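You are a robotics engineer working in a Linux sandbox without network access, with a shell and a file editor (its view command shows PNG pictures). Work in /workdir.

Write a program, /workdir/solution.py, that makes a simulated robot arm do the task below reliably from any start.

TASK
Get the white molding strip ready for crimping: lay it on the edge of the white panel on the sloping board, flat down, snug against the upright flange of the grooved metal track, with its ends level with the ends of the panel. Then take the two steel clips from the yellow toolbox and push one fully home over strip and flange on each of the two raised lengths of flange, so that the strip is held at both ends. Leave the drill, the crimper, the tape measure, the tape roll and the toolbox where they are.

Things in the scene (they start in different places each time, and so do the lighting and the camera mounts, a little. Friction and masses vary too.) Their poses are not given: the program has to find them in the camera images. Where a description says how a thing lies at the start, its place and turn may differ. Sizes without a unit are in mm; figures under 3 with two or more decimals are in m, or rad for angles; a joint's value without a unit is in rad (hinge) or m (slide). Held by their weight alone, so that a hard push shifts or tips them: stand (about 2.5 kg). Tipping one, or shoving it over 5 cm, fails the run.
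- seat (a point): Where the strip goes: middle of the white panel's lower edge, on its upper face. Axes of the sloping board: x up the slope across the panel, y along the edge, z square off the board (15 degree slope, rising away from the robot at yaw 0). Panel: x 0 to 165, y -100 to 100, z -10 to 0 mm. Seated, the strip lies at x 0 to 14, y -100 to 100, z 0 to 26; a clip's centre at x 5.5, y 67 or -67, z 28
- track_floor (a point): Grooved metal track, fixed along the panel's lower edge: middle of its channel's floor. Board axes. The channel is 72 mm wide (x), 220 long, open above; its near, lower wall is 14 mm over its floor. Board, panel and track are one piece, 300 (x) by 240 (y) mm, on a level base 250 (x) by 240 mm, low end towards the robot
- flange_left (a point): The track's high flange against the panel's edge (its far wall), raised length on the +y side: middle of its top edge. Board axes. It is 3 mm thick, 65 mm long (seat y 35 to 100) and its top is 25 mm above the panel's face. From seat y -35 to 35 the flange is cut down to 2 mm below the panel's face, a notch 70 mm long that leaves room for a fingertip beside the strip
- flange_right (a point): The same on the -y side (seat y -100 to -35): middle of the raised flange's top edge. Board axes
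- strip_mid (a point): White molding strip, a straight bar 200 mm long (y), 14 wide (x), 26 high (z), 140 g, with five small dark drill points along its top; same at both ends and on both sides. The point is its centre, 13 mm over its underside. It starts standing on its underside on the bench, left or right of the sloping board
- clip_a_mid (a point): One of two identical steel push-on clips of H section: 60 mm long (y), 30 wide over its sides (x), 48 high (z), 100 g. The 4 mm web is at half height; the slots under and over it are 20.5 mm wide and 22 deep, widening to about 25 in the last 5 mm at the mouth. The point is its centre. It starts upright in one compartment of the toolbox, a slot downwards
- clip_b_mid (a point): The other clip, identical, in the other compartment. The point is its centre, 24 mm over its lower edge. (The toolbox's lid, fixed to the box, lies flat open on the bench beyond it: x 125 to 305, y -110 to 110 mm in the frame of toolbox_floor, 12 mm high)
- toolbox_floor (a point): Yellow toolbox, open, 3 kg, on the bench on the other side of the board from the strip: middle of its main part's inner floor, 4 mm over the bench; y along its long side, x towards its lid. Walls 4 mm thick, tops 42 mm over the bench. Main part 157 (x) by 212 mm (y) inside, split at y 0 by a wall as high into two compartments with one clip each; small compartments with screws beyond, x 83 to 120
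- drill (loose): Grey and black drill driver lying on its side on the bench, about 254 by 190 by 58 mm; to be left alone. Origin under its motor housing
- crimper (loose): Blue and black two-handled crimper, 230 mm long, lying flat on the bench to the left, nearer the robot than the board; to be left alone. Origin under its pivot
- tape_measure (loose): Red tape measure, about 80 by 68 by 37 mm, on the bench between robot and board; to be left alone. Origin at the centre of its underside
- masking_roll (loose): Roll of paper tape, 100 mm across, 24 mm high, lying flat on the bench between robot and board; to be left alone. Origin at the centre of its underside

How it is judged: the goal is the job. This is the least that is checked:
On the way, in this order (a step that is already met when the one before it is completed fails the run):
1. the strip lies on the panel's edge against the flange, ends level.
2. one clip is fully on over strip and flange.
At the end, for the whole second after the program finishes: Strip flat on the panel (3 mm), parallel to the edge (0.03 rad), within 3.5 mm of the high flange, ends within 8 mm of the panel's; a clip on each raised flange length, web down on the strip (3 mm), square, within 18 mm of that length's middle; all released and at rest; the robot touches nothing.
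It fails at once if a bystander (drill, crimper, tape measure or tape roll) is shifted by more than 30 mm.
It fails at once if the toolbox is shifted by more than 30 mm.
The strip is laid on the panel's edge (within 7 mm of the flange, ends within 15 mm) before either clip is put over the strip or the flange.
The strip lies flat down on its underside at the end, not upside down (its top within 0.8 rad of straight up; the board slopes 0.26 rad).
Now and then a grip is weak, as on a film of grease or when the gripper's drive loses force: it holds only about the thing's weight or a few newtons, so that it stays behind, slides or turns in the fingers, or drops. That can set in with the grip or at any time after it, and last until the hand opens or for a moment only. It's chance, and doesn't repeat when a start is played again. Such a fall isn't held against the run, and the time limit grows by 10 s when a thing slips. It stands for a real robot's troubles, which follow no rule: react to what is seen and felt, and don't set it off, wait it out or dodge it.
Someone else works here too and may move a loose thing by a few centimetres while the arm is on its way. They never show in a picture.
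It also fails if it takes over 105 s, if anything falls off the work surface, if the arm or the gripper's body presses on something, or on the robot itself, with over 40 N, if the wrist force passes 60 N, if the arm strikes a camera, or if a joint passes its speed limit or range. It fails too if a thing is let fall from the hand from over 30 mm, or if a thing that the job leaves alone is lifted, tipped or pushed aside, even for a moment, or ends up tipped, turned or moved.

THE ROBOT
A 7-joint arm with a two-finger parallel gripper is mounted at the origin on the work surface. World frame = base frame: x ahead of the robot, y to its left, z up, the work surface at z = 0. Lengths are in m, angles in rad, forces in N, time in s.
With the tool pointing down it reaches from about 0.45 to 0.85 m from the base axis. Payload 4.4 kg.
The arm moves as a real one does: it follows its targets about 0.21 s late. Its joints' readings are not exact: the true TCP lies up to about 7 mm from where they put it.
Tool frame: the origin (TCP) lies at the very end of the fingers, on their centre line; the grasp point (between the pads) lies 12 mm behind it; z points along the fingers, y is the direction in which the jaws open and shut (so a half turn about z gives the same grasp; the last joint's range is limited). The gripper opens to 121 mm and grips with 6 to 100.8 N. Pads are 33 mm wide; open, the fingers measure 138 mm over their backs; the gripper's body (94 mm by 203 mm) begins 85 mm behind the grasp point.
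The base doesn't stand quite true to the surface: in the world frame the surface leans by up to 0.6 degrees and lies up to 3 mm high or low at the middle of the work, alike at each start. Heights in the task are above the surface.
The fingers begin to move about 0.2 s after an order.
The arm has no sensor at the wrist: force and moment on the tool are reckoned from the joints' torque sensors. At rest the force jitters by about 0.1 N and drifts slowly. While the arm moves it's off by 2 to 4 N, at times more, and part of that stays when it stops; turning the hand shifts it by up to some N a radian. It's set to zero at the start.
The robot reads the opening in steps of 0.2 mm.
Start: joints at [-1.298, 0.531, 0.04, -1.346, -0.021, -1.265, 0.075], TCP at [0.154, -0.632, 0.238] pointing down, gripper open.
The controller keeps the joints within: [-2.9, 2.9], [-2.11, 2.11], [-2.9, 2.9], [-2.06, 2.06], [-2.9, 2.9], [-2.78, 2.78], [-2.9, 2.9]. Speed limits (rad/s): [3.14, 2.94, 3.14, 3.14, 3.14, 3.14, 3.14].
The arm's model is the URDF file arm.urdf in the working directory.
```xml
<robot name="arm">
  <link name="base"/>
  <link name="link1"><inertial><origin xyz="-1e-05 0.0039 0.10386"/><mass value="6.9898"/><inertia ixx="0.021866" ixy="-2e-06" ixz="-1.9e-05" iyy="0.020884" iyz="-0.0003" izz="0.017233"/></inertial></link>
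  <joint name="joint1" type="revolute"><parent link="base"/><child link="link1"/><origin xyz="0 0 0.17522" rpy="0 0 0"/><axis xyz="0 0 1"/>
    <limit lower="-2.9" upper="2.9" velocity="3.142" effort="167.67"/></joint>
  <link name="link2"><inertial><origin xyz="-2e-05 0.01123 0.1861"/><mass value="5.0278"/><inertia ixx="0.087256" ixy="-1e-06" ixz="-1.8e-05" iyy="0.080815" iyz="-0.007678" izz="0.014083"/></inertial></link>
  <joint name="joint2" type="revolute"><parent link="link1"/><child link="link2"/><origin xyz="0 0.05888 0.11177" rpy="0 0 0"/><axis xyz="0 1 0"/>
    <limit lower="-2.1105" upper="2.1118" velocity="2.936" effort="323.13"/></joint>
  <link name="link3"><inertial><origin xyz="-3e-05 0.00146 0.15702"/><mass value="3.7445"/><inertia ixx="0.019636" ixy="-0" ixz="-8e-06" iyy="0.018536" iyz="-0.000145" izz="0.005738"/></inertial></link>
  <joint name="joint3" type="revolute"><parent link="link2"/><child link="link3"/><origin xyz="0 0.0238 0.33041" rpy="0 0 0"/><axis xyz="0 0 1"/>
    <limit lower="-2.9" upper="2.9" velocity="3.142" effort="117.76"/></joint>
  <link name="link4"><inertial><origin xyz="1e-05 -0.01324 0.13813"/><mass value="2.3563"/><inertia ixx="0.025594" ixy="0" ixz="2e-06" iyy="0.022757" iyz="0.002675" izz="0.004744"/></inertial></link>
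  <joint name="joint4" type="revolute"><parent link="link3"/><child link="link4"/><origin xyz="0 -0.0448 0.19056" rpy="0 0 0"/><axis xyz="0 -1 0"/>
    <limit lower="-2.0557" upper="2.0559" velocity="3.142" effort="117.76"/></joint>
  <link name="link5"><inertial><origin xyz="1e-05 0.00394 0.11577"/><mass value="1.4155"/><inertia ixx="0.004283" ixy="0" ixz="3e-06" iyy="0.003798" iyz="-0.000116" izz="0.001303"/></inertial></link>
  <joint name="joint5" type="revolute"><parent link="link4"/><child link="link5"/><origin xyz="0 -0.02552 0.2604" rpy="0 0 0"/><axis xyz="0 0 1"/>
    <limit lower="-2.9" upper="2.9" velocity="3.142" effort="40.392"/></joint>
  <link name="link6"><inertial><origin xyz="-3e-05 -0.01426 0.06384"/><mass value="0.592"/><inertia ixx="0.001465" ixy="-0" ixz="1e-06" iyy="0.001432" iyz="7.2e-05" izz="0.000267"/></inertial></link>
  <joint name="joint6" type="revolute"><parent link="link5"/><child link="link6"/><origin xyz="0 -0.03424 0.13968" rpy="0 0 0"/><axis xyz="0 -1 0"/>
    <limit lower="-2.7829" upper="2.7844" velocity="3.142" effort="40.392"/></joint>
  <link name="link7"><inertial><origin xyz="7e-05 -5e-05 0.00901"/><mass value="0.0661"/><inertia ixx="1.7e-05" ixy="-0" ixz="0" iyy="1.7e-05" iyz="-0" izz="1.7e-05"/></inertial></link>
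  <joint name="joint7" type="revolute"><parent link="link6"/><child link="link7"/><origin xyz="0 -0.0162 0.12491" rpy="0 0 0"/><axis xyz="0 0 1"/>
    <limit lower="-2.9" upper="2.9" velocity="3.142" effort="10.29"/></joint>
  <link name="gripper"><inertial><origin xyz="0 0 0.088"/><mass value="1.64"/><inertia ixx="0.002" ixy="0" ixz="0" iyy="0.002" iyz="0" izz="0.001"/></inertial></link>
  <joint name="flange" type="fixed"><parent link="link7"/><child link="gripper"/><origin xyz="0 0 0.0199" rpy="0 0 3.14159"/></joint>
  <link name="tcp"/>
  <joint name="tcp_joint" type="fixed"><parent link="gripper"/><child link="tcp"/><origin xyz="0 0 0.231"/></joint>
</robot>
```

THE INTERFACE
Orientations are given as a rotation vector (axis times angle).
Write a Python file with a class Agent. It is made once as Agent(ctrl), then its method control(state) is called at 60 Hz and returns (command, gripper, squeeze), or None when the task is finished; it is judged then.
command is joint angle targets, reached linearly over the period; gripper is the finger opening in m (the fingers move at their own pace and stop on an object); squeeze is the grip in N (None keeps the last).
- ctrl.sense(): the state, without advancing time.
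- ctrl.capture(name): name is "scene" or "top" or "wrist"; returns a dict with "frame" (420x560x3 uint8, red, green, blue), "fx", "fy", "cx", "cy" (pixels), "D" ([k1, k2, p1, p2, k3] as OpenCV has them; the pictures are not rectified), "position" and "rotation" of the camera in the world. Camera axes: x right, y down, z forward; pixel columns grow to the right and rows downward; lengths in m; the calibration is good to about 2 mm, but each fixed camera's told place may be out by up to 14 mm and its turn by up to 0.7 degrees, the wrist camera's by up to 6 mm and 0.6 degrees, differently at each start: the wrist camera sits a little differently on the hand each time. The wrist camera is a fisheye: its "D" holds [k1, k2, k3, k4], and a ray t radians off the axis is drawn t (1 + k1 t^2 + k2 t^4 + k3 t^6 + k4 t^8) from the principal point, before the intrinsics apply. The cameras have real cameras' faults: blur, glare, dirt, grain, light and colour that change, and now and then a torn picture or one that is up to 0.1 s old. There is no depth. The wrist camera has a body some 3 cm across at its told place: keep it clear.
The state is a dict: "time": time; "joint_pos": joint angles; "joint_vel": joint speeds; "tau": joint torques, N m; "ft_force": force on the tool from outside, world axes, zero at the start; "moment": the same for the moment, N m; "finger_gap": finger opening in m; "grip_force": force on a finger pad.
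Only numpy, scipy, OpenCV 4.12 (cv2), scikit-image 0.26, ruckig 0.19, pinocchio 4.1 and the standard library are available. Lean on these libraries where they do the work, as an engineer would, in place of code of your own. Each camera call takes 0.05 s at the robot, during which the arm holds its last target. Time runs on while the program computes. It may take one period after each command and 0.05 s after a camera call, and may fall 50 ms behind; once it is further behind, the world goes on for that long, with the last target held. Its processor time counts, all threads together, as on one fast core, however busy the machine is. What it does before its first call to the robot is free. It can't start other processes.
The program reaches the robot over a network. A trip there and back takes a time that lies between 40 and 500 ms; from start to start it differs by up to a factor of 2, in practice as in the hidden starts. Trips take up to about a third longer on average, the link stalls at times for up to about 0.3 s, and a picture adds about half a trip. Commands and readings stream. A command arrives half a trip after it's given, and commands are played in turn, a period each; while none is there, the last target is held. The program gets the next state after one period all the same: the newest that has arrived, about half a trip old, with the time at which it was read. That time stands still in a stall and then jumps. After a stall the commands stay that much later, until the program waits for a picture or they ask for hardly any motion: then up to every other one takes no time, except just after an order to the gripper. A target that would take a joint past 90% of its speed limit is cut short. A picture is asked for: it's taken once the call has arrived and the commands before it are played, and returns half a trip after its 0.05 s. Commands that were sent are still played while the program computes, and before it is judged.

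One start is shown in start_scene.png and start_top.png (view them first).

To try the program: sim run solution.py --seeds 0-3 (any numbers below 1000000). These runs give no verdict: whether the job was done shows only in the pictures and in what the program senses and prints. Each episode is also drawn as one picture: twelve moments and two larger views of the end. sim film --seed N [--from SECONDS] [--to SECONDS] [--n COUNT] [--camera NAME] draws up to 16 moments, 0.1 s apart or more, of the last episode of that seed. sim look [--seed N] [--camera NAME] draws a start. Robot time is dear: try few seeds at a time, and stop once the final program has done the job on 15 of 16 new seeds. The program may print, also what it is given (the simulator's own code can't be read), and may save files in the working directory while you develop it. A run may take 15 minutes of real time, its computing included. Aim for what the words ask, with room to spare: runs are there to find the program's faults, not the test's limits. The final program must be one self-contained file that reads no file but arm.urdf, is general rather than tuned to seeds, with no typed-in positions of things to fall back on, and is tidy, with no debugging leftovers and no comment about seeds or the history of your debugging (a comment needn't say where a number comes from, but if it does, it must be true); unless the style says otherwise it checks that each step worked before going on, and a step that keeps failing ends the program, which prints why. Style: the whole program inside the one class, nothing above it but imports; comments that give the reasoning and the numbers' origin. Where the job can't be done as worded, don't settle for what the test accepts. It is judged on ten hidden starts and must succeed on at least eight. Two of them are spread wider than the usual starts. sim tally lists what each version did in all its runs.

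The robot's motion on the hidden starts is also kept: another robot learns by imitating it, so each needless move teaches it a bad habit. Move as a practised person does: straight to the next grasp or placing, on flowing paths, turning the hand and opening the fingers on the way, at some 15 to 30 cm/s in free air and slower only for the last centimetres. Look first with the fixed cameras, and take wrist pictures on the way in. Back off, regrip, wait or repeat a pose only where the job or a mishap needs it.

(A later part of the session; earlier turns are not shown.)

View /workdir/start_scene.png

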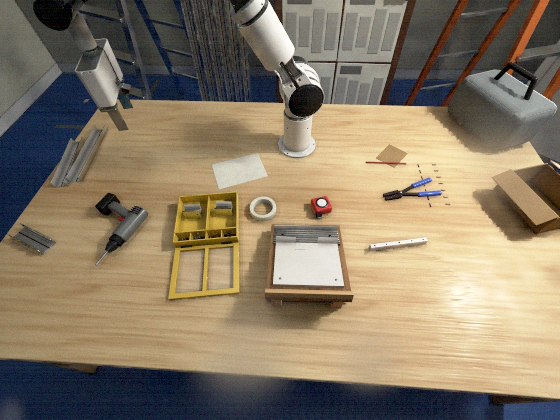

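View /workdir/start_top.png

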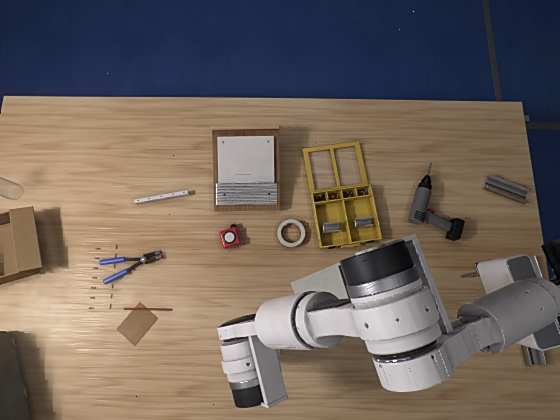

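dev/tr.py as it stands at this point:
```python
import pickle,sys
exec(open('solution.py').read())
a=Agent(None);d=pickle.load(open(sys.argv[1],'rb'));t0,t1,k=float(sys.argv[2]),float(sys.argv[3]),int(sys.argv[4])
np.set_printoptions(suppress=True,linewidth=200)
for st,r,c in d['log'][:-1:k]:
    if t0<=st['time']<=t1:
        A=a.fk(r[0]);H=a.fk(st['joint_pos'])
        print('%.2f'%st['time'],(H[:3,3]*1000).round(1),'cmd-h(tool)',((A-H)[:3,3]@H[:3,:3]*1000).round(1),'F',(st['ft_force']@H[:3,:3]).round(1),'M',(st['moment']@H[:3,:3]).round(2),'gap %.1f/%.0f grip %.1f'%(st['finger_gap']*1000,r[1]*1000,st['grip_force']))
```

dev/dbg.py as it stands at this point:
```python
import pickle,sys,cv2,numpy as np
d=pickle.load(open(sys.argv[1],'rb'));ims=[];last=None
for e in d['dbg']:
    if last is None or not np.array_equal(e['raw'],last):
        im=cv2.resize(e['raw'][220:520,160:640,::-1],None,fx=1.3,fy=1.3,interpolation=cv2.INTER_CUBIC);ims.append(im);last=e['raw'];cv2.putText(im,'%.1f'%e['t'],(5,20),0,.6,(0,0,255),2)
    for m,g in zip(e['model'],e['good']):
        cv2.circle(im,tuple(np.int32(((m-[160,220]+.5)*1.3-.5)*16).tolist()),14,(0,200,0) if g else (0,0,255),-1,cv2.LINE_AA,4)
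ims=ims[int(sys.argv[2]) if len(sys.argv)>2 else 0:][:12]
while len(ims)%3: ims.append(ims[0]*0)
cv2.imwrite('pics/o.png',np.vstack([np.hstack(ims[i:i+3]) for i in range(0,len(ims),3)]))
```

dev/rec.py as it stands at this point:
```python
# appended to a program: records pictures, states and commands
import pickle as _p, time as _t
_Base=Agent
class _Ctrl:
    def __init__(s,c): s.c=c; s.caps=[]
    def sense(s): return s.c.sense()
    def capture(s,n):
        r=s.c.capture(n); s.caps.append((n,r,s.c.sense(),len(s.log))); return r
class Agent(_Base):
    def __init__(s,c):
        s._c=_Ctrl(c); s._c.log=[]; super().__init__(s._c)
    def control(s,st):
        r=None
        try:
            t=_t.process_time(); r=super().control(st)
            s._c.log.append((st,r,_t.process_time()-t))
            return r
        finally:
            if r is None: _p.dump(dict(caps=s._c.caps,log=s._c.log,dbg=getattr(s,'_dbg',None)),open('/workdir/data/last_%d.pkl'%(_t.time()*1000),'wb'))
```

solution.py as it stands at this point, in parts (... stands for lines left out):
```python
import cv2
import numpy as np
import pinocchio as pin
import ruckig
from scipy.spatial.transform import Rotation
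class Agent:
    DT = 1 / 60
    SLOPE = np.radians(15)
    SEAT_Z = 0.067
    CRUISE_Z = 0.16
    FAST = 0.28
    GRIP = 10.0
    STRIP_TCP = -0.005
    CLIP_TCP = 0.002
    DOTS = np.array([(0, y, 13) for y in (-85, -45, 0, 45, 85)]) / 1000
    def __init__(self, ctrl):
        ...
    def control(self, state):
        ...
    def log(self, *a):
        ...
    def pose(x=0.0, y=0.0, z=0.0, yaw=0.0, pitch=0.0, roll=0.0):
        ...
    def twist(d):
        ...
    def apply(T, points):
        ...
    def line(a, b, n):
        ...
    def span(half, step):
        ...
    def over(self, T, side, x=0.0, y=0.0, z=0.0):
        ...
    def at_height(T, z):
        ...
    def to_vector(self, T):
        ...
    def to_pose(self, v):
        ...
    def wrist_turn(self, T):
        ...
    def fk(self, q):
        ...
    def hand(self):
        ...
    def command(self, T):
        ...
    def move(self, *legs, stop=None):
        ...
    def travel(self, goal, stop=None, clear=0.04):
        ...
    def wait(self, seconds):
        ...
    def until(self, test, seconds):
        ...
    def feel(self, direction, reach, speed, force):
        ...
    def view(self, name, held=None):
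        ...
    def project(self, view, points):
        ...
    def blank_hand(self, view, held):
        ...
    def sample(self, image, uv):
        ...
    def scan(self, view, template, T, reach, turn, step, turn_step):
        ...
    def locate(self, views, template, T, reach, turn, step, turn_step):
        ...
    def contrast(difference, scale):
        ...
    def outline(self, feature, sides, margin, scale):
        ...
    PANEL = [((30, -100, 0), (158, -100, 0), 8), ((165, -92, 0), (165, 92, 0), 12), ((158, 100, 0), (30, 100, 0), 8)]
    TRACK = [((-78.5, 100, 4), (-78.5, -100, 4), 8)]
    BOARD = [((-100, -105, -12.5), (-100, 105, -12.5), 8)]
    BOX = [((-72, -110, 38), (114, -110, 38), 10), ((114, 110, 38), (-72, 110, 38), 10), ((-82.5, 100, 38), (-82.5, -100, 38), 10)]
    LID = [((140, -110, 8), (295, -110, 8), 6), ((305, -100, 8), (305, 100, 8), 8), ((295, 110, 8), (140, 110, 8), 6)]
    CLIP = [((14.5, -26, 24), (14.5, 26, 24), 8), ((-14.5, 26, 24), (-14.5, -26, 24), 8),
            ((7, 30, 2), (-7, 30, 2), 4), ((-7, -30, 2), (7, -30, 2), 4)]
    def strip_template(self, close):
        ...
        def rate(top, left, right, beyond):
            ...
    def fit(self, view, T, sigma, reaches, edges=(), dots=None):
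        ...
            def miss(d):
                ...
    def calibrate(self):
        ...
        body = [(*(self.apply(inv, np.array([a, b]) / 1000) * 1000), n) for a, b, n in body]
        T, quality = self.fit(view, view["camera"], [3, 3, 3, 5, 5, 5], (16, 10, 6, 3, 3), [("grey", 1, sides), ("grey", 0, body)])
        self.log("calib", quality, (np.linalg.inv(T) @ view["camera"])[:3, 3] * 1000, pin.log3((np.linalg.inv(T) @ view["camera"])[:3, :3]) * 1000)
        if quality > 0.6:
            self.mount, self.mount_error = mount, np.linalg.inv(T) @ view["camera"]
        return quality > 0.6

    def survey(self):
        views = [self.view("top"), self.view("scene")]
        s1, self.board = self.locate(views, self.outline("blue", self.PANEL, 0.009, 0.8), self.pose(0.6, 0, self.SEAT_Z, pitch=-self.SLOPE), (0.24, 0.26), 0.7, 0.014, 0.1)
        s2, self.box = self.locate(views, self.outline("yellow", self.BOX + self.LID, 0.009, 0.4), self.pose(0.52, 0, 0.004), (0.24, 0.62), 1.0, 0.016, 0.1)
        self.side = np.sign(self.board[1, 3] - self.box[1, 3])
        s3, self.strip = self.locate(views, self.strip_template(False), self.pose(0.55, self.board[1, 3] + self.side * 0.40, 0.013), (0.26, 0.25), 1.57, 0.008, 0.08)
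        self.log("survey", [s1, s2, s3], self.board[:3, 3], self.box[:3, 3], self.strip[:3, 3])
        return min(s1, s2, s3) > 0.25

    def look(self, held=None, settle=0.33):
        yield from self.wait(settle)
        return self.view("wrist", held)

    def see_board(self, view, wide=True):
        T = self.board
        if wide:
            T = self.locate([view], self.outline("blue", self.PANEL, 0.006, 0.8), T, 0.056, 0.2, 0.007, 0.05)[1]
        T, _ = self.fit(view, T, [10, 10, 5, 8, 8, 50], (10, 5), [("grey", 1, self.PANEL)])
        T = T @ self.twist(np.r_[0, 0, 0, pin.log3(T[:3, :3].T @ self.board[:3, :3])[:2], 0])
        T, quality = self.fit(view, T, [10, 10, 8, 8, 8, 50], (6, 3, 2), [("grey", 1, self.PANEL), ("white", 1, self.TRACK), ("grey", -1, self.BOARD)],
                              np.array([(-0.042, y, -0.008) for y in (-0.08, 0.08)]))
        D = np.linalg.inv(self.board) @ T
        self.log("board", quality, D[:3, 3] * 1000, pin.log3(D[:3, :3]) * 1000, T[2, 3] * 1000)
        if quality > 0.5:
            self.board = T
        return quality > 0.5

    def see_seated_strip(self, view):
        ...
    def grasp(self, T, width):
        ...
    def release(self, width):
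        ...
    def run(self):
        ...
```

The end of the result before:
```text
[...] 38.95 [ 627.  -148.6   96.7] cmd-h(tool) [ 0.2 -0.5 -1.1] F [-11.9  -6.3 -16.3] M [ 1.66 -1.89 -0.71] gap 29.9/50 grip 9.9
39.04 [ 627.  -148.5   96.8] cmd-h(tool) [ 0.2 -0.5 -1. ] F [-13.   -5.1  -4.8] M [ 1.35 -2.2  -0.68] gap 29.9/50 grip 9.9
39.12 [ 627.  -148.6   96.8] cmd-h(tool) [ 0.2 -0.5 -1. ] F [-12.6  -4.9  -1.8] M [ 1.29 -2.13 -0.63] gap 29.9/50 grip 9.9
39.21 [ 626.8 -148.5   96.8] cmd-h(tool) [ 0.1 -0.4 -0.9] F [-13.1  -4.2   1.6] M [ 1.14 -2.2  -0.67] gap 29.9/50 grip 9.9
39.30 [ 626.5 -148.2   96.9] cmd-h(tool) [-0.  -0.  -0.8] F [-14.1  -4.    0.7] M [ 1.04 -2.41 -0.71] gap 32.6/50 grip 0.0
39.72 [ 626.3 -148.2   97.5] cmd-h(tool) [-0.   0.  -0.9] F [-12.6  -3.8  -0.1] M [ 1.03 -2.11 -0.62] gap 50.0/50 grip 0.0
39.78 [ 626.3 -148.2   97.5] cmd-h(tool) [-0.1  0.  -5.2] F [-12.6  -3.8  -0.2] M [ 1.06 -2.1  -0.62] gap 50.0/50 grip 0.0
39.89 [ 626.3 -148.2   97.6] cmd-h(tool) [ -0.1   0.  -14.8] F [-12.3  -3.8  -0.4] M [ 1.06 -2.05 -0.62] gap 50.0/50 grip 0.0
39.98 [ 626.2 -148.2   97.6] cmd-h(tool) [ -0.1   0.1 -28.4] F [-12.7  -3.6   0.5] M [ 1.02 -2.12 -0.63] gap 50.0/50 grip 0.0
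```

```bash
cd /workdir; python - <<'E'
s=open('solution.py').read()
a=s.index("    def survey(self):");b=s.index("    def look(self")
s=s[:a]+'''    def clip_template(self):
        probes, rate = self.outline("yellow", self.CLIP, 0.005, 0.4)
        return probes, lambda inside, outside: rate(outside, inside)

    def survey(self):
        views = [self.view("top"), self.view("scene")]
        box = self.outline("yellow", self.BOX + self.LID, 0.009, 0.4)
        s1, self.board = self.locate(views, self.outline("blue", self.PANEL, 0.009, 0.8), self.pose(0.6, 0, self.SEAT_Z, pitch=-self.SLOPE), (0.24, 0.26), 0.7, 0.014, 0.1)
        s2, self.box = self.locate(views, box, self.pose(0.52, 0, 0.004), (0.24, 0.62), 1.0, 0.016, 0.1)
        self.side = np.sign(self.board[1, 3] - self.box[1, 3])
        s3, self.strip = self.locate(views, self.strip_template(False), self.pose(0.55, self.board[1, 3] + self.side * 0.40, 0.013), (0.26, 0.25), 1.57, 0.008, 0.08)
        self.clips = []
        boxes = [self.locate([view], box, self.box, 0.03, 0.1, 0.006, 0.03)[1] for view in views]
        for y in (0.054 * self.side, -0.054 * self.side):
            found = [self.locate([view], self.clip_template(), T @ self.pose(0, y, 0.024), (0.04, 0.02), 0.6, 0.005, 0.15) for view, T in zip(views, boxes)]
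            k = np.argmax([score for score, _ in found])
            self.clips.append(np.linalg.inv(boxes[k]) @ found[k][1])
        self.log("survey", [s1, s2, s3], self.board[:3, 3], self.box[:3, 3], self.strip[:3, 3], [C[:2, 3] * 1000 for C in self.clips])
        return min(s1, s2, s3) > 0.25

'''+s[b:]
a=s.index("    def see_board(")
s=s[:a]+'''    def see_board(self, view):
        T = self.locate([view], self.outline("blue", self.PANEL, 0.006, 0.8), self.board, 0.056, 0.2, 0.007, 0.05)[1]
        T, _ = self.fit(view, T, [10, 10, 5, 0.1, 0.1, 50], (10, 5), [("grey", 1, self.PANEL)])
        T = self.pose(*T[:3, 3], yaw=np.arctan2(-T[0, 1], T[1, 1]), pitch=-self.SLOPE)
        T, quality = self.fit(view, T, [10, 10, 8, 6, 6, 50], (6, 3, 2), [("grey", 1, self.PANEL), ("white", 1, self.TRACK), ("grey", -1, self.BOARD)],
                              np.array([(-0.042, y, -0.008) for y in (-0.08, 0.08)]))
        D = np.linalg.inv(self.board) @ T
        self.log("board", quality, D[:3, 3] * 1000, pin.log3(D[:3, :3]) * 1000, T[2, 3] * 1000)
        if quality > 0.6:
            self.board = T
        return quality > 0.6

    def see_seated_strip(self, view):
        seat = self.board @ self.pose(0.007, 0, 0.013)
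        T, quality = self.fit(view, seat, [3, 5, 0.3, 1, 1, 15], (5, 3, 2), dots=self.DOTS)
        D = np.linalg.inv(seat) @ T
        self.log("seated", quality, D[:3, 3] * 1000, pin.log3(D[:3, :3]) * 1000)
        return D, quality

    # ---------------------------------------------------------------- task

    def aligned(self, T):
        return T if T[:3, 1] @ self.board[:3, 1] > 0 else T @ self.pose(yaw=np.pi)

    def best_side(self, T):
        return self.side if self.wrist_turn(self.over(T, self.side)) < 2.6 else -self.side

    def grasp(self, T, width):
        above = T @ self.pose(z=-0.035)
        yield from self.move((above, 0.2, 0.012), (T, 0.12, 0))
        yield from self.wait(0.05)
        self.opening = 0.0
        yield from self.until(lambda: self.state["finger_gap"] < width + 0.001, 1.5)
        self.log("grasp", self.state["finger_gap"] * 1000, self.state["grip_force"])
        self.width, self.lost_at = width, None
        return abs(self.state["finger_gap"] - width) < 0.003

    def lost(self):
        if self.lost_at is None and self.state["finger_gap"] < self.width - 0.004:
            self.lost_at = self.hand()
            self.log("LOST", self.lost_at[:3, 3])
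        return self.lost_at is not None

    def release(self):
        self.opening = self.width + 0.02
        yield from self.until(lambda: self.state["finger_gap"] > self.width + 0.002, 2.0)

    def press(self, rest, legs):
        down = self.aim[:3, 2]
        self.trace = []

        def watch():
            self.trace.append(((self.hand()[:3, 3] - legs[-1][0][:3, 3]) @ -down, (rest - self.state["ft_force"]) @ down))
            return self.lost()
        if not (yield from self.move(*legs, stop=watch)):
            return None
        yield from self.until(lambda: watch() or (self.trace[-1][0] < 0.004 and self.trace[-1][1] > 7), 0.9)
        trace = np.array(self.trace)
        on = trace[:, 1] > 7
        self.log("press", trace[on, 0].max() * 1000 if on.any() else -99, trace[-1] * [1000, 1], (self.state["ft_force"] - rest) @ self.board[:3, :3])
        return trace[on, 0].max() if on.any() else -1

    def after_loss(self):
        self.opening = 0.1
        T = self.aim.copy()
        T[:3, 3] = self.lost_at[:3, 3]
        yield from self.travel(self.at_height(T @ self.pose(x=-0.04), 0.2))
        yield from self.look()
        self.view("top"), self.view("scene")
        raise RuntimeError("dropped")

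    def lay_strip(self):
        self.opening = 0.07
        self.strip = self.aligned(self.strip)
        side = self.best_side(self.strip)
        yield from self.travel(self.over(self.strip, side, 0, -side * 0.02, 0.045))
        view = yield from self.look()
        score, T = self.locate([view], self.strip_template(True), self.strip, 0.07, 0.5, 0.005, 0.06)
        T, quality = self.fit(view, T, [5, 5, 6, 5, 1, 50], (5, 3, 2), dots=self.DOTS)
        self.log("strip", score, quality, (T - self.strip)[:3, 3] * 1000, T[2, 3] * 1000)
        if quality < 0.6:
            return False
        self.strip = T
        self.opening = 0.05
        if not (yield from self.grasp(self.over(T, side, z=self.STRIP_TCP), 0.014)):
            return False
        h = 0.013 + self.STRIP_TCP
        if not (yield from self.travel(self.over(self.board, side, 0.012, 0, 0.06), self.lost, clear=0.08)):
            if np.linalg.norm((self.lost_at - T)[:3, 3]) > 0.06:
                yield from self.after_loss()
            return False
        view = yield from self.look(((-100, 100), (-7, 7), (-18, 8)))
        self.see_board(view)
        B = self.board
        rest = self.state["ft_force"].copy()
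        touch = yield from self.press(rest, [(self.over(B, side, 0.0115, 0, h + 0.028), 0.15, 0.012), (self.over(B, side, 0.010, 0, h + 0.004), 0.07, 0.003),
                                             (self.over(B, side, 0.005, 0, h + 0.003), 0.015, 0.0005), (self.over(B, side, 0.005, 0, h - 0.0025), 0.012, 0)])
        if touch is None:
            yield from self.after_loss()
        yield from self.release()
        view = self.view("wrist")
        self.see_board(view)
        self.see_seated_strip(view)
        return True

    def fit_clip(self, k):
        self.opening = 0.07
        self.box[2, 3] = self.board[2, 3] - self.SEAT_Z + 0.004
        guess = self.aligned(self.box @ self.clips[k])
        side = self.best_side(guess)
        yield from self.travel(self.over(guess, side, 0, -side * 0.015, 0.06))
        view = yield from self.look()
        s1, self.box = self.locate([view], self.outline("yellow", self.BOX, 0.006, 0.4), self.box, 0.03, 0.1, 0.006, 0.05)
        score, T = self.locate([view], self.clip_template(), self.box @ self.pose(0, np.sign(self.clips[k][1, 3]) * 0.054, 0.024), (0.06, 0.04), 1.0, 0.004, 0.1)
        T, quality = self.fit(view, T, [5, 5, 0.1, 0.1, 0.1, 100], (5, 3, 3), [("yellow", -1, self.CLIP)])
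        self.log("clip", s1, score, quality, (np.linalg.inv(self.box) @ T)[:3, 3] * 1000, (T - guess)[:2, 3] * 1000)
        if score < 0.4:
            return False
        self.clips[k] = np.linalg.inv(self.box) @ T
        self.opening = 0.055
        if not (yield from self.grasp(self.over(self.aligned(T), side, z=self.CLIP_TCP), 0.030)):
            return False
        h = 0.028 + self.CLIP_TCP
        y = self.side * 0.067 * (1 - 2 * k)
        if not (yield from self.travel(self.over(self.board, side, 0.0055, y if y * side < 0 else 0, h + 0.045), self.lost)):
            if np.linalg.norm((self.lost_at - T)[:3, 3]) > 0.06:
                yield from self.after_loss()
            return False
        view = yield from self.look(((-30, 30), (-15, 15), (-22, 26)))
        self.see_board(view)
        self.see_seated_strip(view)
        B = self.board
        rest = self.state["ft_force"].copy()
        touch = yield from self.press(rest, [(self.over(B, side, 0.0053, y, h + 0.032), 0.2, 0.004), (self.over(B, side, 0.0053, y, h - 0.005), 0.035, 0)])
        if touch is None:
            yield from self.after_loss()
        yield from self.release()
        self.see_board(self.view("wrist"))
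        return True

    def repeat(self, step, *args):
        for _ in range(4):
            if (yield from step(*args)):
                return
        raise RuntimeError(step.__name__)

    def run(self):
        self.survey()
        self.calibrate()
        yield from self.repeat(self.lay_strip)
        for k in (0, 1):
            yield from self.repeat(self.fit_clip, k)
        yield from self.move((self.aim @ self.pose(z=-0.07), 0.2, 0))
        self.see_board((yield from self.look()))
'''
open('solution.py','w').write(s)
E
cat > dev/go.sh <<'E'
#!/bin/bash
# go.sh program tag seeds...  (runs up to 3 at a time, keeps recordings)
cd /workdir; p=$1; tag=$2; shift; shift
one(){ s=$1; cat $p dev/rec.py | sed "s#'/workdir/data/last_%d.pkl'%(_t.time()\*1000)#'/workdir/data/${tag}_$s.pkl'#" > dev/_run$s.py; sim run dev/_run$s.py --seeds $s > data/${tag}_$s.txt 2>&1; rm dev/_run$s.py; }
for s in "$@"; do one $s; done
for s in "$@"; do grep -v -e '^1 run' -e 'printed:' data/${tag}_$s.txt | sed 's/(forces smoothed.*limit)//'; done
E
time dev/go.sh solution.py b 1 2 3 4
```

```text
seed 1: ran (38.61 s, 0.37 s of it while the program computed)
  peaks : {'wrist_N': 18.44, 'joint_speed': 0.26}
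    0.0 survey [0.88, 0.85, 0.96] [0.57, 0.09, 0.07] [0.57, -0.31, 0.0] [0.43, 0.41, 0.01] [[-2.14, 46.81], [10.3, -54.46]]
    0.0 calib 0.96 [3.47, -2.07, 1.29] [4.08, 2.18, 3.33]
    6.1 strip 0.76 1.0 [3.96, -9.43, -4.62] 8.38
    8.1 grasp 13.9 9.53
    10.7 board 0.98 [-0.72, -11.8, 0.52] [-12.48, 9.28, -29.85] 67.32
    13.1 press 0.73 [0.73, 10.25] [5.54, -0.1, 10.3]
    13.7 board 1.0 [0.26, -0.06, -0.35] [0.3, 0.47, -0.03] 67.05
    13.7 seated 1.0 [-0.91, 0.41, -0.17] [-0.02, -0.0, 0.13]
    16.8 clip 0.39 0.91 0.52 [-0.31, 47.66, 24.02] [-4.49, -13.65]
    18.8 grasp 29.92 9.16
    21.3 board 0.98 [-0.38, -0.04, -1.03] [-0.57, -10.91, -0.17] 65.95
    21.3 seated 0.67 [-0.08, 0.24, -0.01] [-0.01, -0.0, -0.87]
    23.8 press 6.35 [3.71, 19.39] [-0.27, -2.79, 19.39]
    24.3 board 1.0 [0.52, 0.42, -0.34] [5.85, 2.1, 1.36] 65.75
    28.0 clip 0.68 0.91 0.4 [8.04, -55.27, 24.0] [2.38, -5.21]
    30.0 grasp 30.1 9.7
    32.6 board 0.99 [-0.4, -0.71, 0.5] [-5.13, 1.72, -1.71] 66.14
    32.6 seated 0.83 [0.34, 0.14, -0.05] [-0.01, 0.0, -55.76]
    34.8 press 4.22 [3.82, 19.19] [-0.85, 0.2, 19.19]
    35.2 board 0.96 [-0.33, 0.16, -0.71] [-1.1, -6.22, -0.55] 65.36
    36.7 board 0.99 [0.09, -0.06, 0.2] [1.13, 0.18, -0.44] 65.58
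seed 1 drawn, picture: /workdir/pics/film_20_1.png
seed 2: ran (37.2 s, 0.23 s of it while the program computed)
  peaks : {'wrist_N': 19.99, 'joint_speed': 0.28}; upsets: ['strip was moved 19 mm at 5.1 s']
    0.0 survey [0.92, 0.77, 0.87] [0.61, -0.01, 0.07] [0.47, -0.36, 0.0] [0.53, 0.31, 0.01] [[6.85, 52.24], [5.58, -53.61]]
    0.0 calib 0.98 [-0.17, -4.19, -0.81] [-0.0, -6.36, -3.96]
    5.8 strip 0.7 1.0 [13.25, -20.67, -4.3] 8.7
    7.8 grasp 14.43 0.0
    10.3 board 0.97 [-4.04, -14.67, 0.7] [-3.16, 9.92, -6.09] 66.63
    12.6 press 1.63 [1.63, 18.92] [3.18, -0.07, 18.96]
    13.1 board 1.0 [0.06, -0.2, -1.63] [1.25, -10.65, 2.11] 65.07
    13.1 seated 1.0 [-0.09, 0.52, -0.01] [-0.01, -0.0, -2.21]
    16.0 clip 0.3 0.8 0.27 [6.48, 50.68, 24.03] [-15.44, -19.69]
    18.0 grasp 30.45 0.37
    20.4 board 1.0 [-0.34, 0.03, 0.09] [-0.84, -1.89, -1.96] 65.06
    20.4 seated 0.67 [0.19, 0.41, -0.0] [-0.0, 0.0, -0.46]
    22.8 press 5.42 [3.93, 23.36] [-1.42, -0.03, 23.36]
    23.2 board 0.97 [0.85, 1.34, 1.04] [1.04, 8.58, 6.11] 66.29
    26.8 clip 0.49 0.8 0.44 [8.55, -56.09, 24.03] [-0.88, -4.03]
    28.7 grasp 29.92 9.02
    31.3 board 0.99 [-0.71, -1.69, 0.5] [-4.5, 0.93, -6.32] 66.59
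    31.3 seated 0.33 [-0.26, 0.61, -0.0] [-0.0, -0.0, 0.0]
    33.5 press 4.81 [3.87, 16.79] [-2.94, 1.29, 16.79]
    33.9 board 0.99 [-0.5, 0.74, -2.38] [-2.99, -19.0, -3.46] 64.16
    35.4 board 0.99 [0.15, -0.52, 0.88] [1.83, 6.37, 1.53] 65.05
seed 2 drawn, picture: /workdir/pics/film_21_2.png
seed 3: ran (39.78 s, 0.3 s of it while the program computed)
  peaks : {'wrist_N': 6.12, 'joint_speed': 0.29}; upsets: ['strip was moved 25 mm at 4.8 s']
    0.0 survey [0.85, 0.77, 0.94] [0.5, -0.0, 0.07] [0.46, -0.32, 0.0] [0.58, 0.3, 0.01] [[8.64, 61.09], [5.65, -45.03]]
    0.0 calib 0.91 [-0.58, -0.26, 3.47] [0.71, 1.59, 2.36]
    5.9 strip 0.83 1.0 [-12.38, 21.77, -4.33] 8.67
    8.2 grasp 13.9 9.99
    10.8 board 0.98 [-3.35, -1.72, -0.08] [-6.81, 5.88, -16.89] 66.05
    13.8 press -99 [28.28, -1.68] [0.89, 1.64, -1.52]
    14.3 board 1.0 [0.2, -0.49, -0.26] [-4.32, -5.98, 4.42] 65.85
    14.3 seated 0.67 [-1.54, -2.58, 0.05] [0.03, -0.0, 2.87]
    17.1 clip 0.33 0.9 0.31 [3.97, 58.81, 24.03] [-11.07, -4.14]
    19.1 grasp 30.27 10.24
    21.3 board 0.98 [-0.41, 0.13, -0.73] [3.03, -5.33, -1.69] 65.04
    21.3 seated 0.88 [-11.34, 0.84, 0.14] [-0.05, -0.02, -7.02]
    24.4 press -99 [36.29, 0.18] [-1.97, 1.16, 0.36]
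    25.0 board 0.92 [1.12, -0.21, -0.27] [3.79, 2.18, 16.86] 65.08
    28.3 clip 0.59 0.92 0.38 [-0.59, -48.74, 24.03] [-6.14, -2.36]
    30.4 grasp 30.1 9.8
    32.7 board 0.99 [-1.21, 0.13, 0.21] [-7.25, -2.67, -20.58] 64.96
    32.7 seated 0.6 [-5.5, -1.77, 0.1] [0.0, -0.01, 0.3]
    35.6 press -99 [28.43, -0.6] [-1.34, -0.93, -0.61]
    36.1 board 1.0 [0.32, -0.11, 0.94] [-0.57, 6.94, 1.86] 65.96
    37.7 board 0.98 [-0.43, -0.29, -0.71] [2.31, -7.51, -1.27] 65.17
seed 3 drawn, picture: /workdir/pics/film_22_3.png
seed 4: ran (35.87 s, 0.33 s of it while the program computed)
  peaks : {'wrist_N': 19.34, 'joint_speed': 0.26}
    0.0 survey [0.89, 0.81, 0.9] [0.66, 0.1, 0.07] [0.51, -0.26, 0.0] [0.46, 0.26, 0.01] [[17.7, 49.76], [12.06, -43.47]]
    0.0 calib 0.99 [-0.31, 2.98, -3.15] [4.33, 0.49, 5.78]
    5.5 strip 0.73 1.0 [12.13, -6.37, -4.06] 8.94
    7.4 grasp 13.9 9.65
    9.7 board 0.97 [14.92, -4.58, -4.29] [-2.6, 7.62, -7.75] 66.72
    11.9 press 1.36 [1.36, 12.33] [4.39, -1.54, 12.36]
    12.4 board 0.98 [0.77, -0.27, 0.48] [-0.03, 7.55, 2.9] 67.38
    12.4 seated 1.0 [-1.41, 0.76, -0.16] [-0.02, -0.0, -3.43]
    15.4 clip 0.39 0.92 0.5 [13.64, 54.83, 24.03] [9.01, -4.06]
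    17.2 grasp 30.45 0.31
    19.7 board 0.98 [-0.54, 0.25, -1.52] [-0.14, -14.94, -2.73] 65.77
    19.7 seated 0.67 [-0.18, 0.11, -0.0] [-0.0, -0.0, -2.21]
    22.0 press 7.4 [3.91, 19.18] [-3.42, 1.66, 19.24]
    22.5 board 0.84 [1.48, 0.46, -0.99] [1.33, 1.05, 9.58] 65.19
    26.0 clip 0.6 0.93 0.4 [9.1, -41.4, 24.03] [-2.84, 2.22]
    27.8 grasp 30.45 0.65
    30.4 board 0.98 [-1.56, -0.84, 1.72] [-5.31, 2.16, -10.06] 66.46
    30.4 seated 0.33 [-0.14, -1.06, -0.06] [-0.06, -0.0, 21.96]
    32.3 press 4.12 [3.77, 19.7] [-4.91, 2.09, 19.7]
    32.7 board 0.99 [-0.21, 0.3, -1.52] [1.23, -10.4, 0.61] 64.93
    34.1 board 1.0 [0.04, 0.0, 0.67] [-3.64, 3.43, -2.82] 65.58
seed 4 drawn, picture: /workdir/pics/film_23_4.png

real	3m4.443s
user	0m0.160s
sys	0m0.033s
```

```bash
cd /workdir; python dev/tr.py data/b_3.pkl 10.4 15 6; python dev/dbg.py data/b_3.pkl
```

View /workdir/pics/o.png

```text
10.52 [528.1  46.8 168.7] cmd-h(tool) [-51.8 -41.7  29.8] F [-2.9 -3.3  3.5] M [ 0.73 -0.33 -0.07] gap 13.9/0 grip 10.0
10.62 [543.6  27.9 173.2] cmd-h(tool) [-32.  -60.4  27.4] F [-5.7 -2.9  3.4] M [ 0.74 -0.48 -0.07] gap 13.9/0 grip 10.0
10.72 [555.6  15.3 175.2] cmd-h(tool) [-18.3 -73.5  23.5] F [-4.  -3.5  2. ] M [ 0.84 -0.33 -0.11] gap 13.9/0 grip 10.0
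11.31 [569.7   2.4 175.4] cmd-h(tool) [ -3.8 -87.5  16.3] F [-3.5 -4.4  3.8] M [ 1.01 -0.29 -0.11] gap 13.9/0 grip 10.0
11.40 [569.8   2.3 175.4] cmd-h(tool) [ -3.9 -88.5  19.7] F [-3.1 -4.6  3.4] M [ 1.01 -0.27 -0.14] gap 13.9/0 grip 10.0
11.50 [569.9   2.3 175.4] cmd-h(tool) [ -4.5 -90.7  27.5] F [-2.6 -5.3  3.8] M [ 1.05 -0.26 -0.17] gap 13.9/0 grip 10.0
11.60 [569.9   2.3 175.3] cmd-h(tool) [ -5.1 -93.1  36.1] F [-2.8 -5.3  3.6] M [ 1.05 -0.24 -0.16] gap 13.9/0 grip 10.0
11.70 [570.1   2.3 175.2] cmd-h(tool) [ -5.5 -95.1  44.3] F [-3.1 -5.9  3.6] M [ 1.1  -0.28 -0.19] gap 13.9/0 grip 10.0
11.82 [571.4   2.5 173.9] cmd-h(tool) [ -6.  -97.2  49.5] F [-3.4 -5.2  2.7] M [ 1.06 -0.27 -0.15] gap 13.9/0 grip 10.0
11.92 [574.1   2.5 170.4] cmd-h(tool) [ -6.2 -99.8  51.8] F [-1.7 -3.7  2.7] M [ 0.93 -0.18 -0.11] gap 13.9/0 grip 10.0
12.00 [577.3   2.1 165.5] cmd-h(tool) [  -6.  -102.1   50.2] F [-2.4 -5.5  2.7] M [ 1.08 -0.23 -0.19] gap 13.9/0 grip 10.0
12.09 [581.2   1.9 159. ] cmd-h(tool) [  -5.9 -104.8   43.1] F [-2.5 -4.1  3.9] M [ 1.01 -0.26 -0.12] gap 13.9/0 grip 10.0
12.22 [587.1   2.1 149.6] cmd-h(tool) [  -6.2 -108.4   31.9] F [-4.2 -5.3  1.9] M [ 1.05 -0.28 -0.14] gap 13.9/0 grip 10.0
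12.32 [591.1   2.3 143.9] cmd-h(tool) [  -6.4 -111.5   24.9] F [-3.7 -4.9  3.4] M [ 1.04 -0.3  -0.14] gap 13.9/0 grip 10.0
12.41 [594.4   2.5 139.1] cmd-h(tool) [  -6.6 -113.2   19.6] F [-3.8 -4.2  2. ] M [ 1.   -0.22 -0.11] gap 13.9/0 grip 10.0
12.53 [597.4   2.6 135.6] cmd-h(tool) [  -6.6 -114.9   16. ] F [-0.5 -4.4  2.8] M [ 1.02 -0.07 -0.13] gap 13.9/0 grip 10.0
12.59 [598.6   2.7 135. ] cmd-h(tool) [  -6.8 -116.    15.9] F [-1.4 -3.3  4.6] M [ 0.94 -0.2  -0.1 ] gap 13.9/0 grip 10.0
12.70 [600.3   3.  135.3] cmd-h(tool) [  -7.  -117.9   16.1] F [-4.1 -5.7  2.1] M [ 1.11 -0.28 -0.17] gap 13.9/0 grip 10.0
12.81 [601.6   3.1 135.8] cmd-h(tool) [  -7.1 -119.5   16.7] F [-2.4 -4.7 -0.3] M [ 1.01 -0.09 -0.16] gap 13.9/0 grip 10.0
12.92 [602.5   3.2 135.5] cmd-h(tool) [  -7.3 -120.3   15.9] F [-2.5 -4.3  3.4] M [ 1.04 -0.25 -0.12] gap 13.9/0 grip 10.0
12.99 [603.1   3.3 134.7] cmd-h(tool) [  -7.3 -120.5   14.9] F [-2.2 -5.1  3.7] M [ 1.1  -0.23 -0.16] gap 13.9/0 grip 10.0
13.08 [603.6   3.3 133.6] cmd-h(tool) [  -7.3 -120.5   13.7] F [-1.8 -5.2  3.1] M [ 1.1  -0.18 -0.15] gap 13.9/0 grip 10.0
13.19 [604.2   3.3 132.3] cmd-h(tool) [  -7.3 -120.6   12.2] F [-3.2 -3.7  2.8] M [ 0.99 -0.25 -0.09] gap 13.9/0 grip 10.0
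13.32 [604.9   3.3 131. ] cmd-h(tool) [  -7.3 -120.6   10.7] F [-1.9 -4.9  3.2] M [ 1.08 -0.2  -0.14] gap 13.9/0 grip 10.0
13.43 [605.1   3.3 130.6] cmd-h(tool) [  -7.3 -120.6   10.2] F [-2.6 -4.3  3.4] M [ 1.03 -0.25 -0.1 ] gap 13.9/0 grip 10.0
13.53 [605.2   3.3 130.5] cmd-h(tool) [  -7.3 -120.8   10.1] F [-2.  -3.8  3.4] M [ 1.03 -0.21 -0.1 ] gap 13.9/0 grip 10.0
13.62 [605.3   3.4 130.5] cmd-h(tool) [  -7.3 -120.8   10. ] F [-2.  -3.8  3.8] M [ 1.02 -0.22 -0.08] gap 13.9/0 grip 10.0
13.72 [605.3   3.4 130.5] cmd-h(tool) [  -7.3 -120.8   10. ] F [-1.8 -3.7  3.7] M [ 1.01 -0.22 -0.11] gap 13.9/0 grip 10.0
13.82 [605.3   3.3 130.5] cmd-h(tool) [  -7.3 -120.8   10. ] F [-2.  -3.6  3.2] M [ 1.02 -0.19 -0.11] gap 13.9/34 grip 10.0
13.86 [605.2   3.4 130.4] cmd-h(tool) [  -7.3 -120.8   10. ] F [-2.  -3.7  3.5] M [ 1.02 -0.2  -0.11] gap 13.9/34 grip 10.0
14.01 [605.3   3.4 130.5] cmd-h(tool) [  -7.3 -120.8   10. ] F [-1.7 -3.6  3.3] M [ 1.01 -0.18 -0.09] gap 13.9/34 grip 10.0
14.13 [605.3   3.4 130.4] cmd-h(tool) [  -7.3 -120.8   10. ] F [-1.5 -3.9  3.3] M [ 1.01 -0.18 -0.08] gap 13.9/34 grip 10.0
14.22 [605.3   3.4 130.4] cmd-h(tool) [  -7.3 -120.8    9.9] F [-1.2 -3.9  3.1] M [ 1.01 -0.15 -0.11] gap 13.9/34 grip 10.0
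14.76 [605.4   3.4 130.5] cmd-h(tool) [  -7.3 -120.9    9.9] F [-1.7 -3.4  2.3] M [ 0.89 -0.18 -0.11] gap 34.0/70 grip 0.0
14.86 [605.4   3.4 130.5] cmd-h(tool) [  -7.3 -120.6    8. ] F [-1.8 -3.2  2.3] M [ 0.9  -0.19 -0.1 ] gap 34.0/70 grip 0.0
14.93 [605.4   3.4 130.5] cmd-h(tool) [  -7.2 -119.3   -0.2] F [-1.7 -3.4  2.2] M [ 0.9  -0.18 -0.11] gap 34.0/70 grip 0.0
14.93 [605.4   3.4 130.5] cmd-h(tool) [  -7.  -116.8  -16. ] F [-1.7 -3.4  2.2] M [ 0.9  -0.18 -0.11] gap 34.0/70 grip 0.0
```

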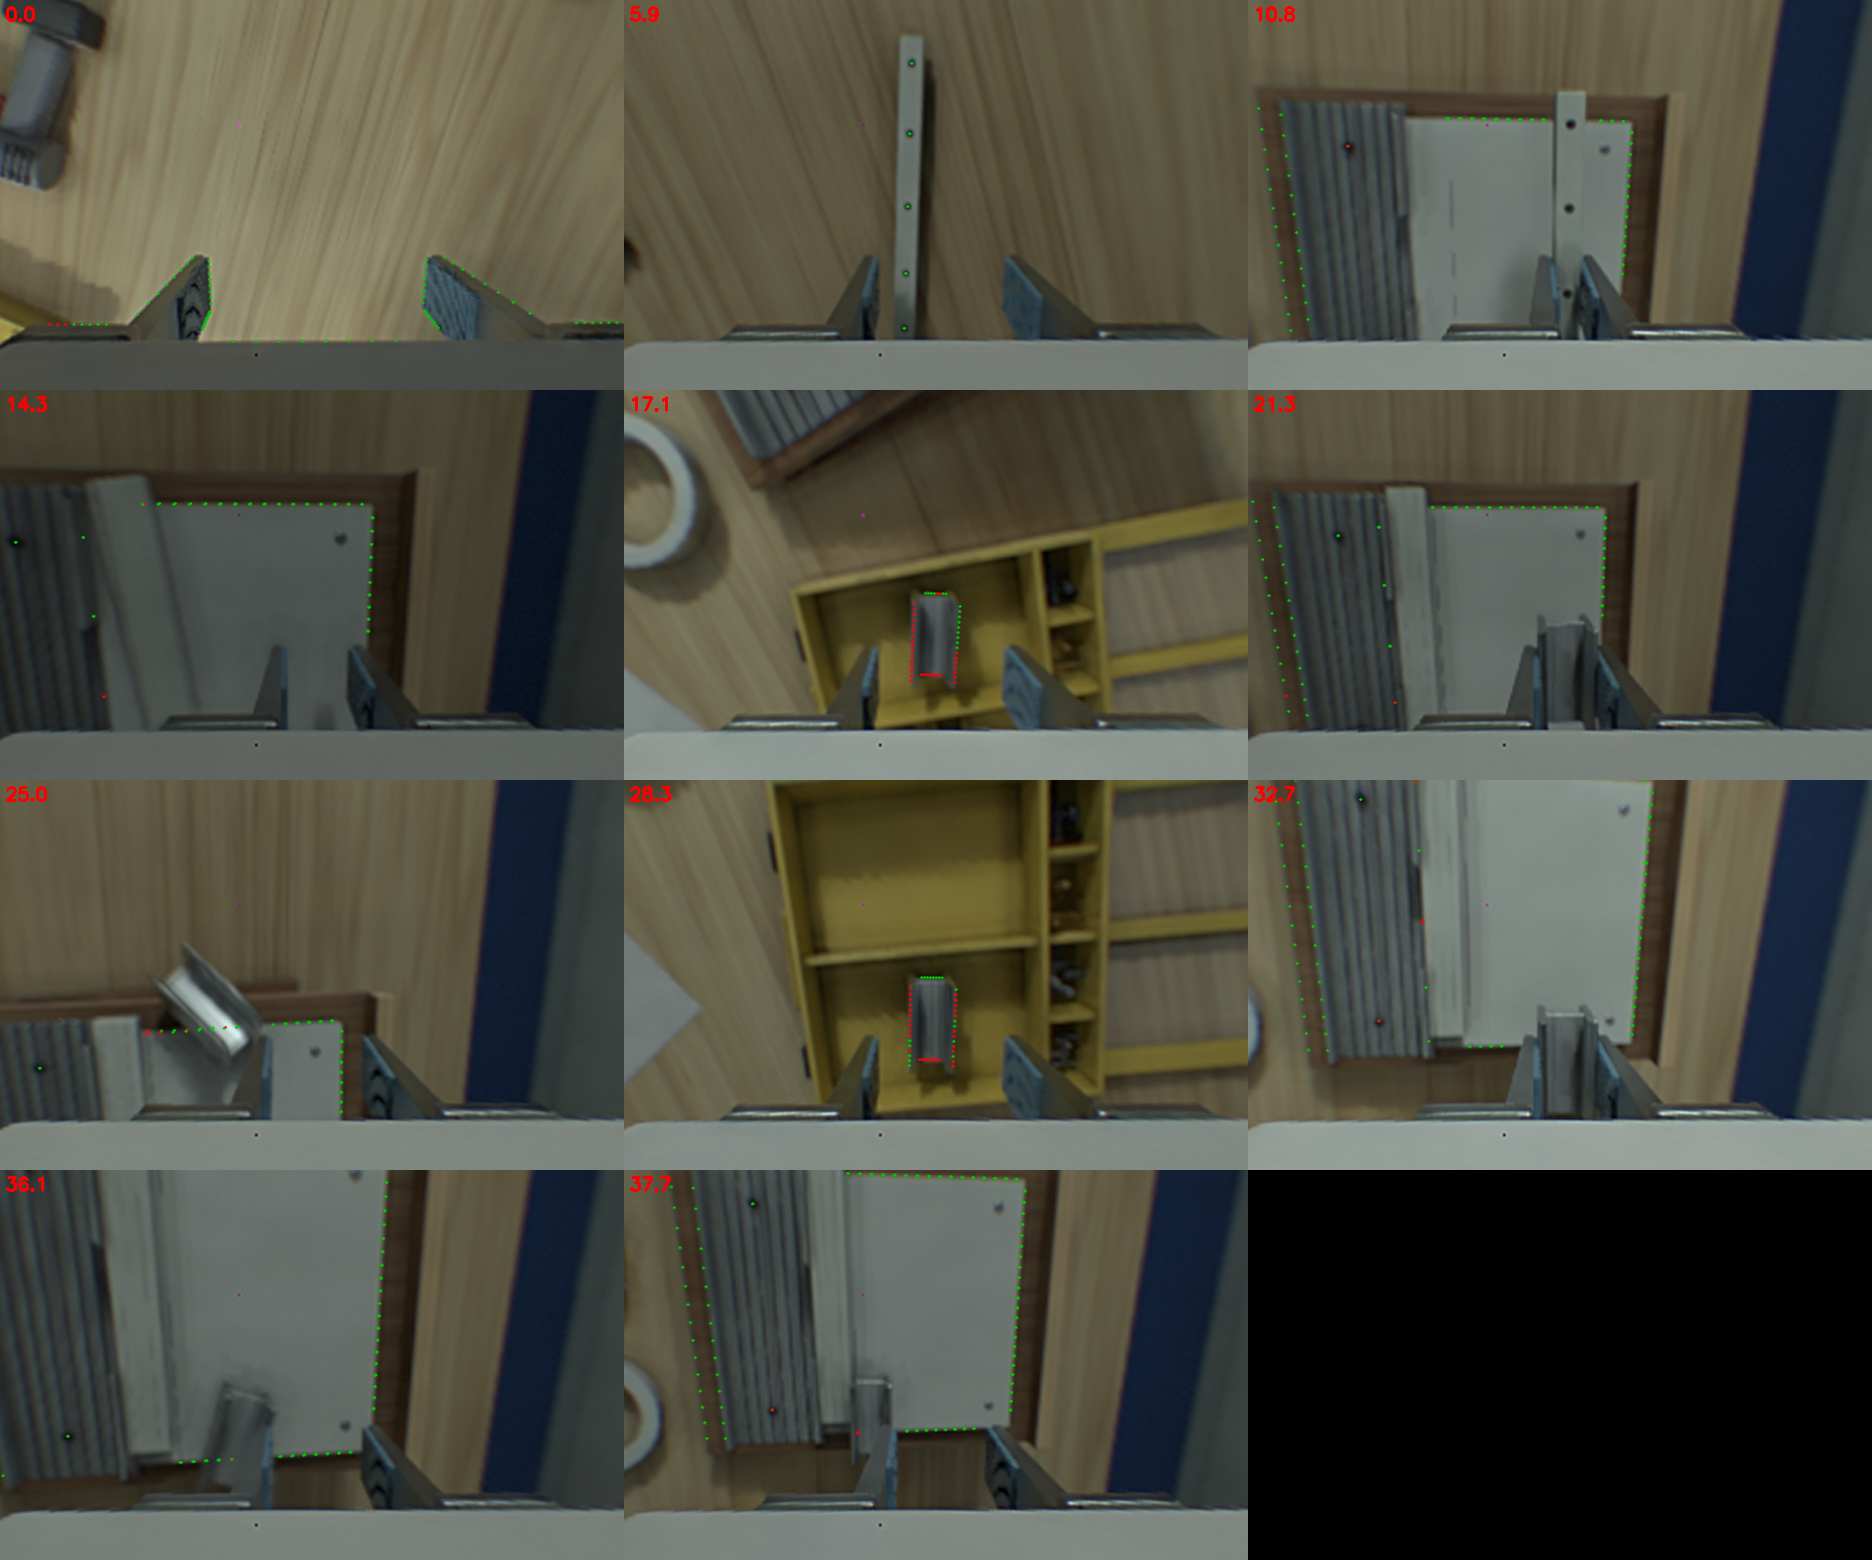

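```bash
cd /workdir; cat > dev/ik.py <<'E'
exec(open('solution.py').read())
from scipy.optimize import least_squares
np.set_printoptions(suppress=True,linewidth=200,precision=2)
a=Agent(None)
def solve(T,q3,q):
    def f(q):
        C=a.fk(q);return np.r_[T[:3,3]-C[:3,3],pin.log3(T[:3,:3]@C[:3,:3].T),q[2]-q3]
    return least_squares(f,q).x
for x in(.44,.47,.5,.55):
  for z in (.008,):
    T=a.over(a.pose(x,0,.067,pitch=-a.SLOPE),1,.007,0,z)
    for sg in(1,-1):
        q=np.array([0,.4,0,-2,0,-.6,-1.5])
        for q3 in np.arange(0,1.7,.1)*sg:
            q=solve(T,q3,q)
            if round(abs(q3)*10)%4==0:
                pin.forwardKinematics(a.model,a.data,q);print(x,z,q,'elbow',a.data.oMi[4].translation)
E
python dev/ik.py
```

```text
0.44 0.008 [ 0.11  0.29 -0.   -2.35 -0.12 -0.25 -1.35] elbow [0.14 0.05 0.79]
0.44 0.008 [-0.24  0.23  0.4  -2.47 -0.55 -0.24 -0.91] elbow [0.14 0.01 0.79]
0.44 0.008 [-0.59  0.21  0.8  -2.55 -0.83 -0.27 -0.6 ] elbow [ 0.14 -0.03  0.79]
0.44 0.008 [-0.89  0.23  1.2  -2.61 -1.   -0.34 -0.37] elbow [ 0.15 -0.08  0.79]
0.44 0.008 [-1.14  0.33  1.6  -2.64 -1.08 -0.5  -0.18] elbow [ 0.16 -0.16  0.77]
0.44 0.008 [ 0.11  0.29 -0.   -2.35 -0.12 -0.25 -1.35] elbow [0.14 0.05 0.79]
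0.44 0.008 [ 0.42  0.39 -0.4  -2.23  0.42 -0.32 -1.89] elbow [0.15 0.11 0.78]
0.44 0.008 [ 0.67  0.56 -0.8  -2.13  0.93 -0.5  -2.38] elbow [0.16 0.2  0.74]
0.44 0.008 [ 0.8   0.87 -1.2  -2.08  1.31 -0.85 -2.72] elbow [0.21 0.31 0.66]
0.44 0.008 [ 0.76  1.3  -1.6  -2.08  1.57 -1.4  -2.91] elbow [0.3  0.4  0.47]
0.47 0.008 [ 0.1   0.33 -0.   -2.28 -0.09 -0.28 -1.38] elbow [0.16 0.05 0.78]
0.47 0.008 [-0.24  0.27  0.4  -2.39 -0.54 -0.27 -0.94] elbow [0.16 0.   0.78]
0.47 0.008 [-0.58  0.26  0.8  -2.48 -0.83 -0.31 -0.62] elbow [ 0.17 -0.05  0.78]
0.47 0.008 [-0.88  0.29  1.2  -2.54 -1.   -0.41 -0.38] elbow [ 0.17 -0.1   0.77]
0.47 0.008 [-1.12  0.44  1.6  -2.57 -1.1  -0.62 -0.2 ] elbow [ 0.19 -0.2   0.74]
0.47 0.008 [ 0.1   0.33 -0.   -2.28 -0.09 -0.28 -1.38] elbow [0.16 0.05 0.78]
0.47 0.008 [ 0.41  0.43 -0.4  -2.15  0.43 -0.35 -1.9 ] elbow [0.17 0.12 0.77]
0.47 0.008 [ 0.65  0.61 -0.8  -2.06  0.93 -0.54 -2.36] elbow [0.19 0.2  0.73]
0.47 0.008 [ 0.78  0.91 -1.2  -2.01  1.31 -0.89 -2.68] elbow [0.23 0.32 0.64]
0.47 0.008 [ 0.75  1.32 -1.6  -2.01  1.58 -1.41 -2.86] elbow [0.31 0.4  0.46]
0.5 0.008 [ 0.09  0.36  0.   -2.2  -0.08 -0.31 -1.41] elbow [0.18 0.05 0.77]
0.5 0.008 [-0.24  0.31  0.4  -2.32 -0.52 -0.31 -0.97] elbow [ 0.18 -0.    0.78]
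0.5 0.008 [-0.57  0.3   0.8  -2.41 -0.82 -0.36 -0.64] elbow [ 0.18 -0.06  0.77]
0.5 0.008 [-0.87  0.36  1.2  -2.47 -1.01 -0.48 -0.4 ] elbow [ 0.19 -0.13  0.76]
0.5 0.008 [-1.09  0.54  1.6  -2.5  -1.12 -0.73 -0.22] elbow [ 0.22 -0.23  0.71]
0.5 0.008 [ 0.09  0.36  0.   -2.2  -0.08 -0.31 -1.41] elbow [0.18 0.05 0.77]
0.5 0.008 [ 0.39  0.47 -0.4  -2.08  0.44 -0.39 -1.9 ] elbow [0.19 0.12 0.76]
0.5 0.008 [ 0.62  0.65 -0.8  -1.99  0.92 -0.58 -2.34] elbow [0.21 0.21 0.72]
0.5 0.008 [ 0.75  0.94 -1.2  -1.94  1.31 -0.92 -2.64] elbow [0.24 0.32 0.63]
0.5 0.008 [ 0.73  1.34 -1.6  -1.94  1.59 -1.43 -2.8 ] elbow [0.32 0.39 0.45]
0.55 0.008 [ 0.08  0.43  0.   -2.08 -0.06 -0.37 -1.44] elbow [0.21 0.06 0.76]
0.55 0.008 [-0.24  0.38  0.4  -2.2  -0.5  -0.37 -1.01] elbow [ 0.21 -0.01  0.76]
0.55 0.008 [-0.56  0.38  0.8  -2.29 -0.81 -0.44 -0.68] elbow [ 0.22 -0.08  0.76]
0.55 0.008 [-0.84  0.46  1.2  -2.35 -1.02 -0.59 -0.44] elbow [ 0.23 -0.16  0.74]
0.55 0.008 [-1.04  0.69  1.6  -2.38 -1.16 -0.9  -0.26] elbow [ 0.26 -0.27  0.66]
0.55 0.008 [ 0.08  0.43  0.   -2.08 -0.06 -0.37 -1.44] elbow [0.21 0.06 0.76]
0.55 0.008 [ 0.37  0.54 -0.4  -1.96  0.44 -0.45 -1.9 ] elbow [0.22 0.13 0.74]
0.55 0.008 [ 0.59  0.72 -0.8  -1.87  0.91 -0.64 -2.3 ] elbow [0.24 0.22 0.7 ]
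0.55 0.008 [ 0.71  1.   -1.2  -1.82  1.3  -0.97 -2.58] elbow [0.27 0.32 0.6 ]
0.55 0.008 [ 0.69  1.37 -1.6  -1.81  1.61 -1.44 -2.71] elbow [0.33 0.38 0.43]
```

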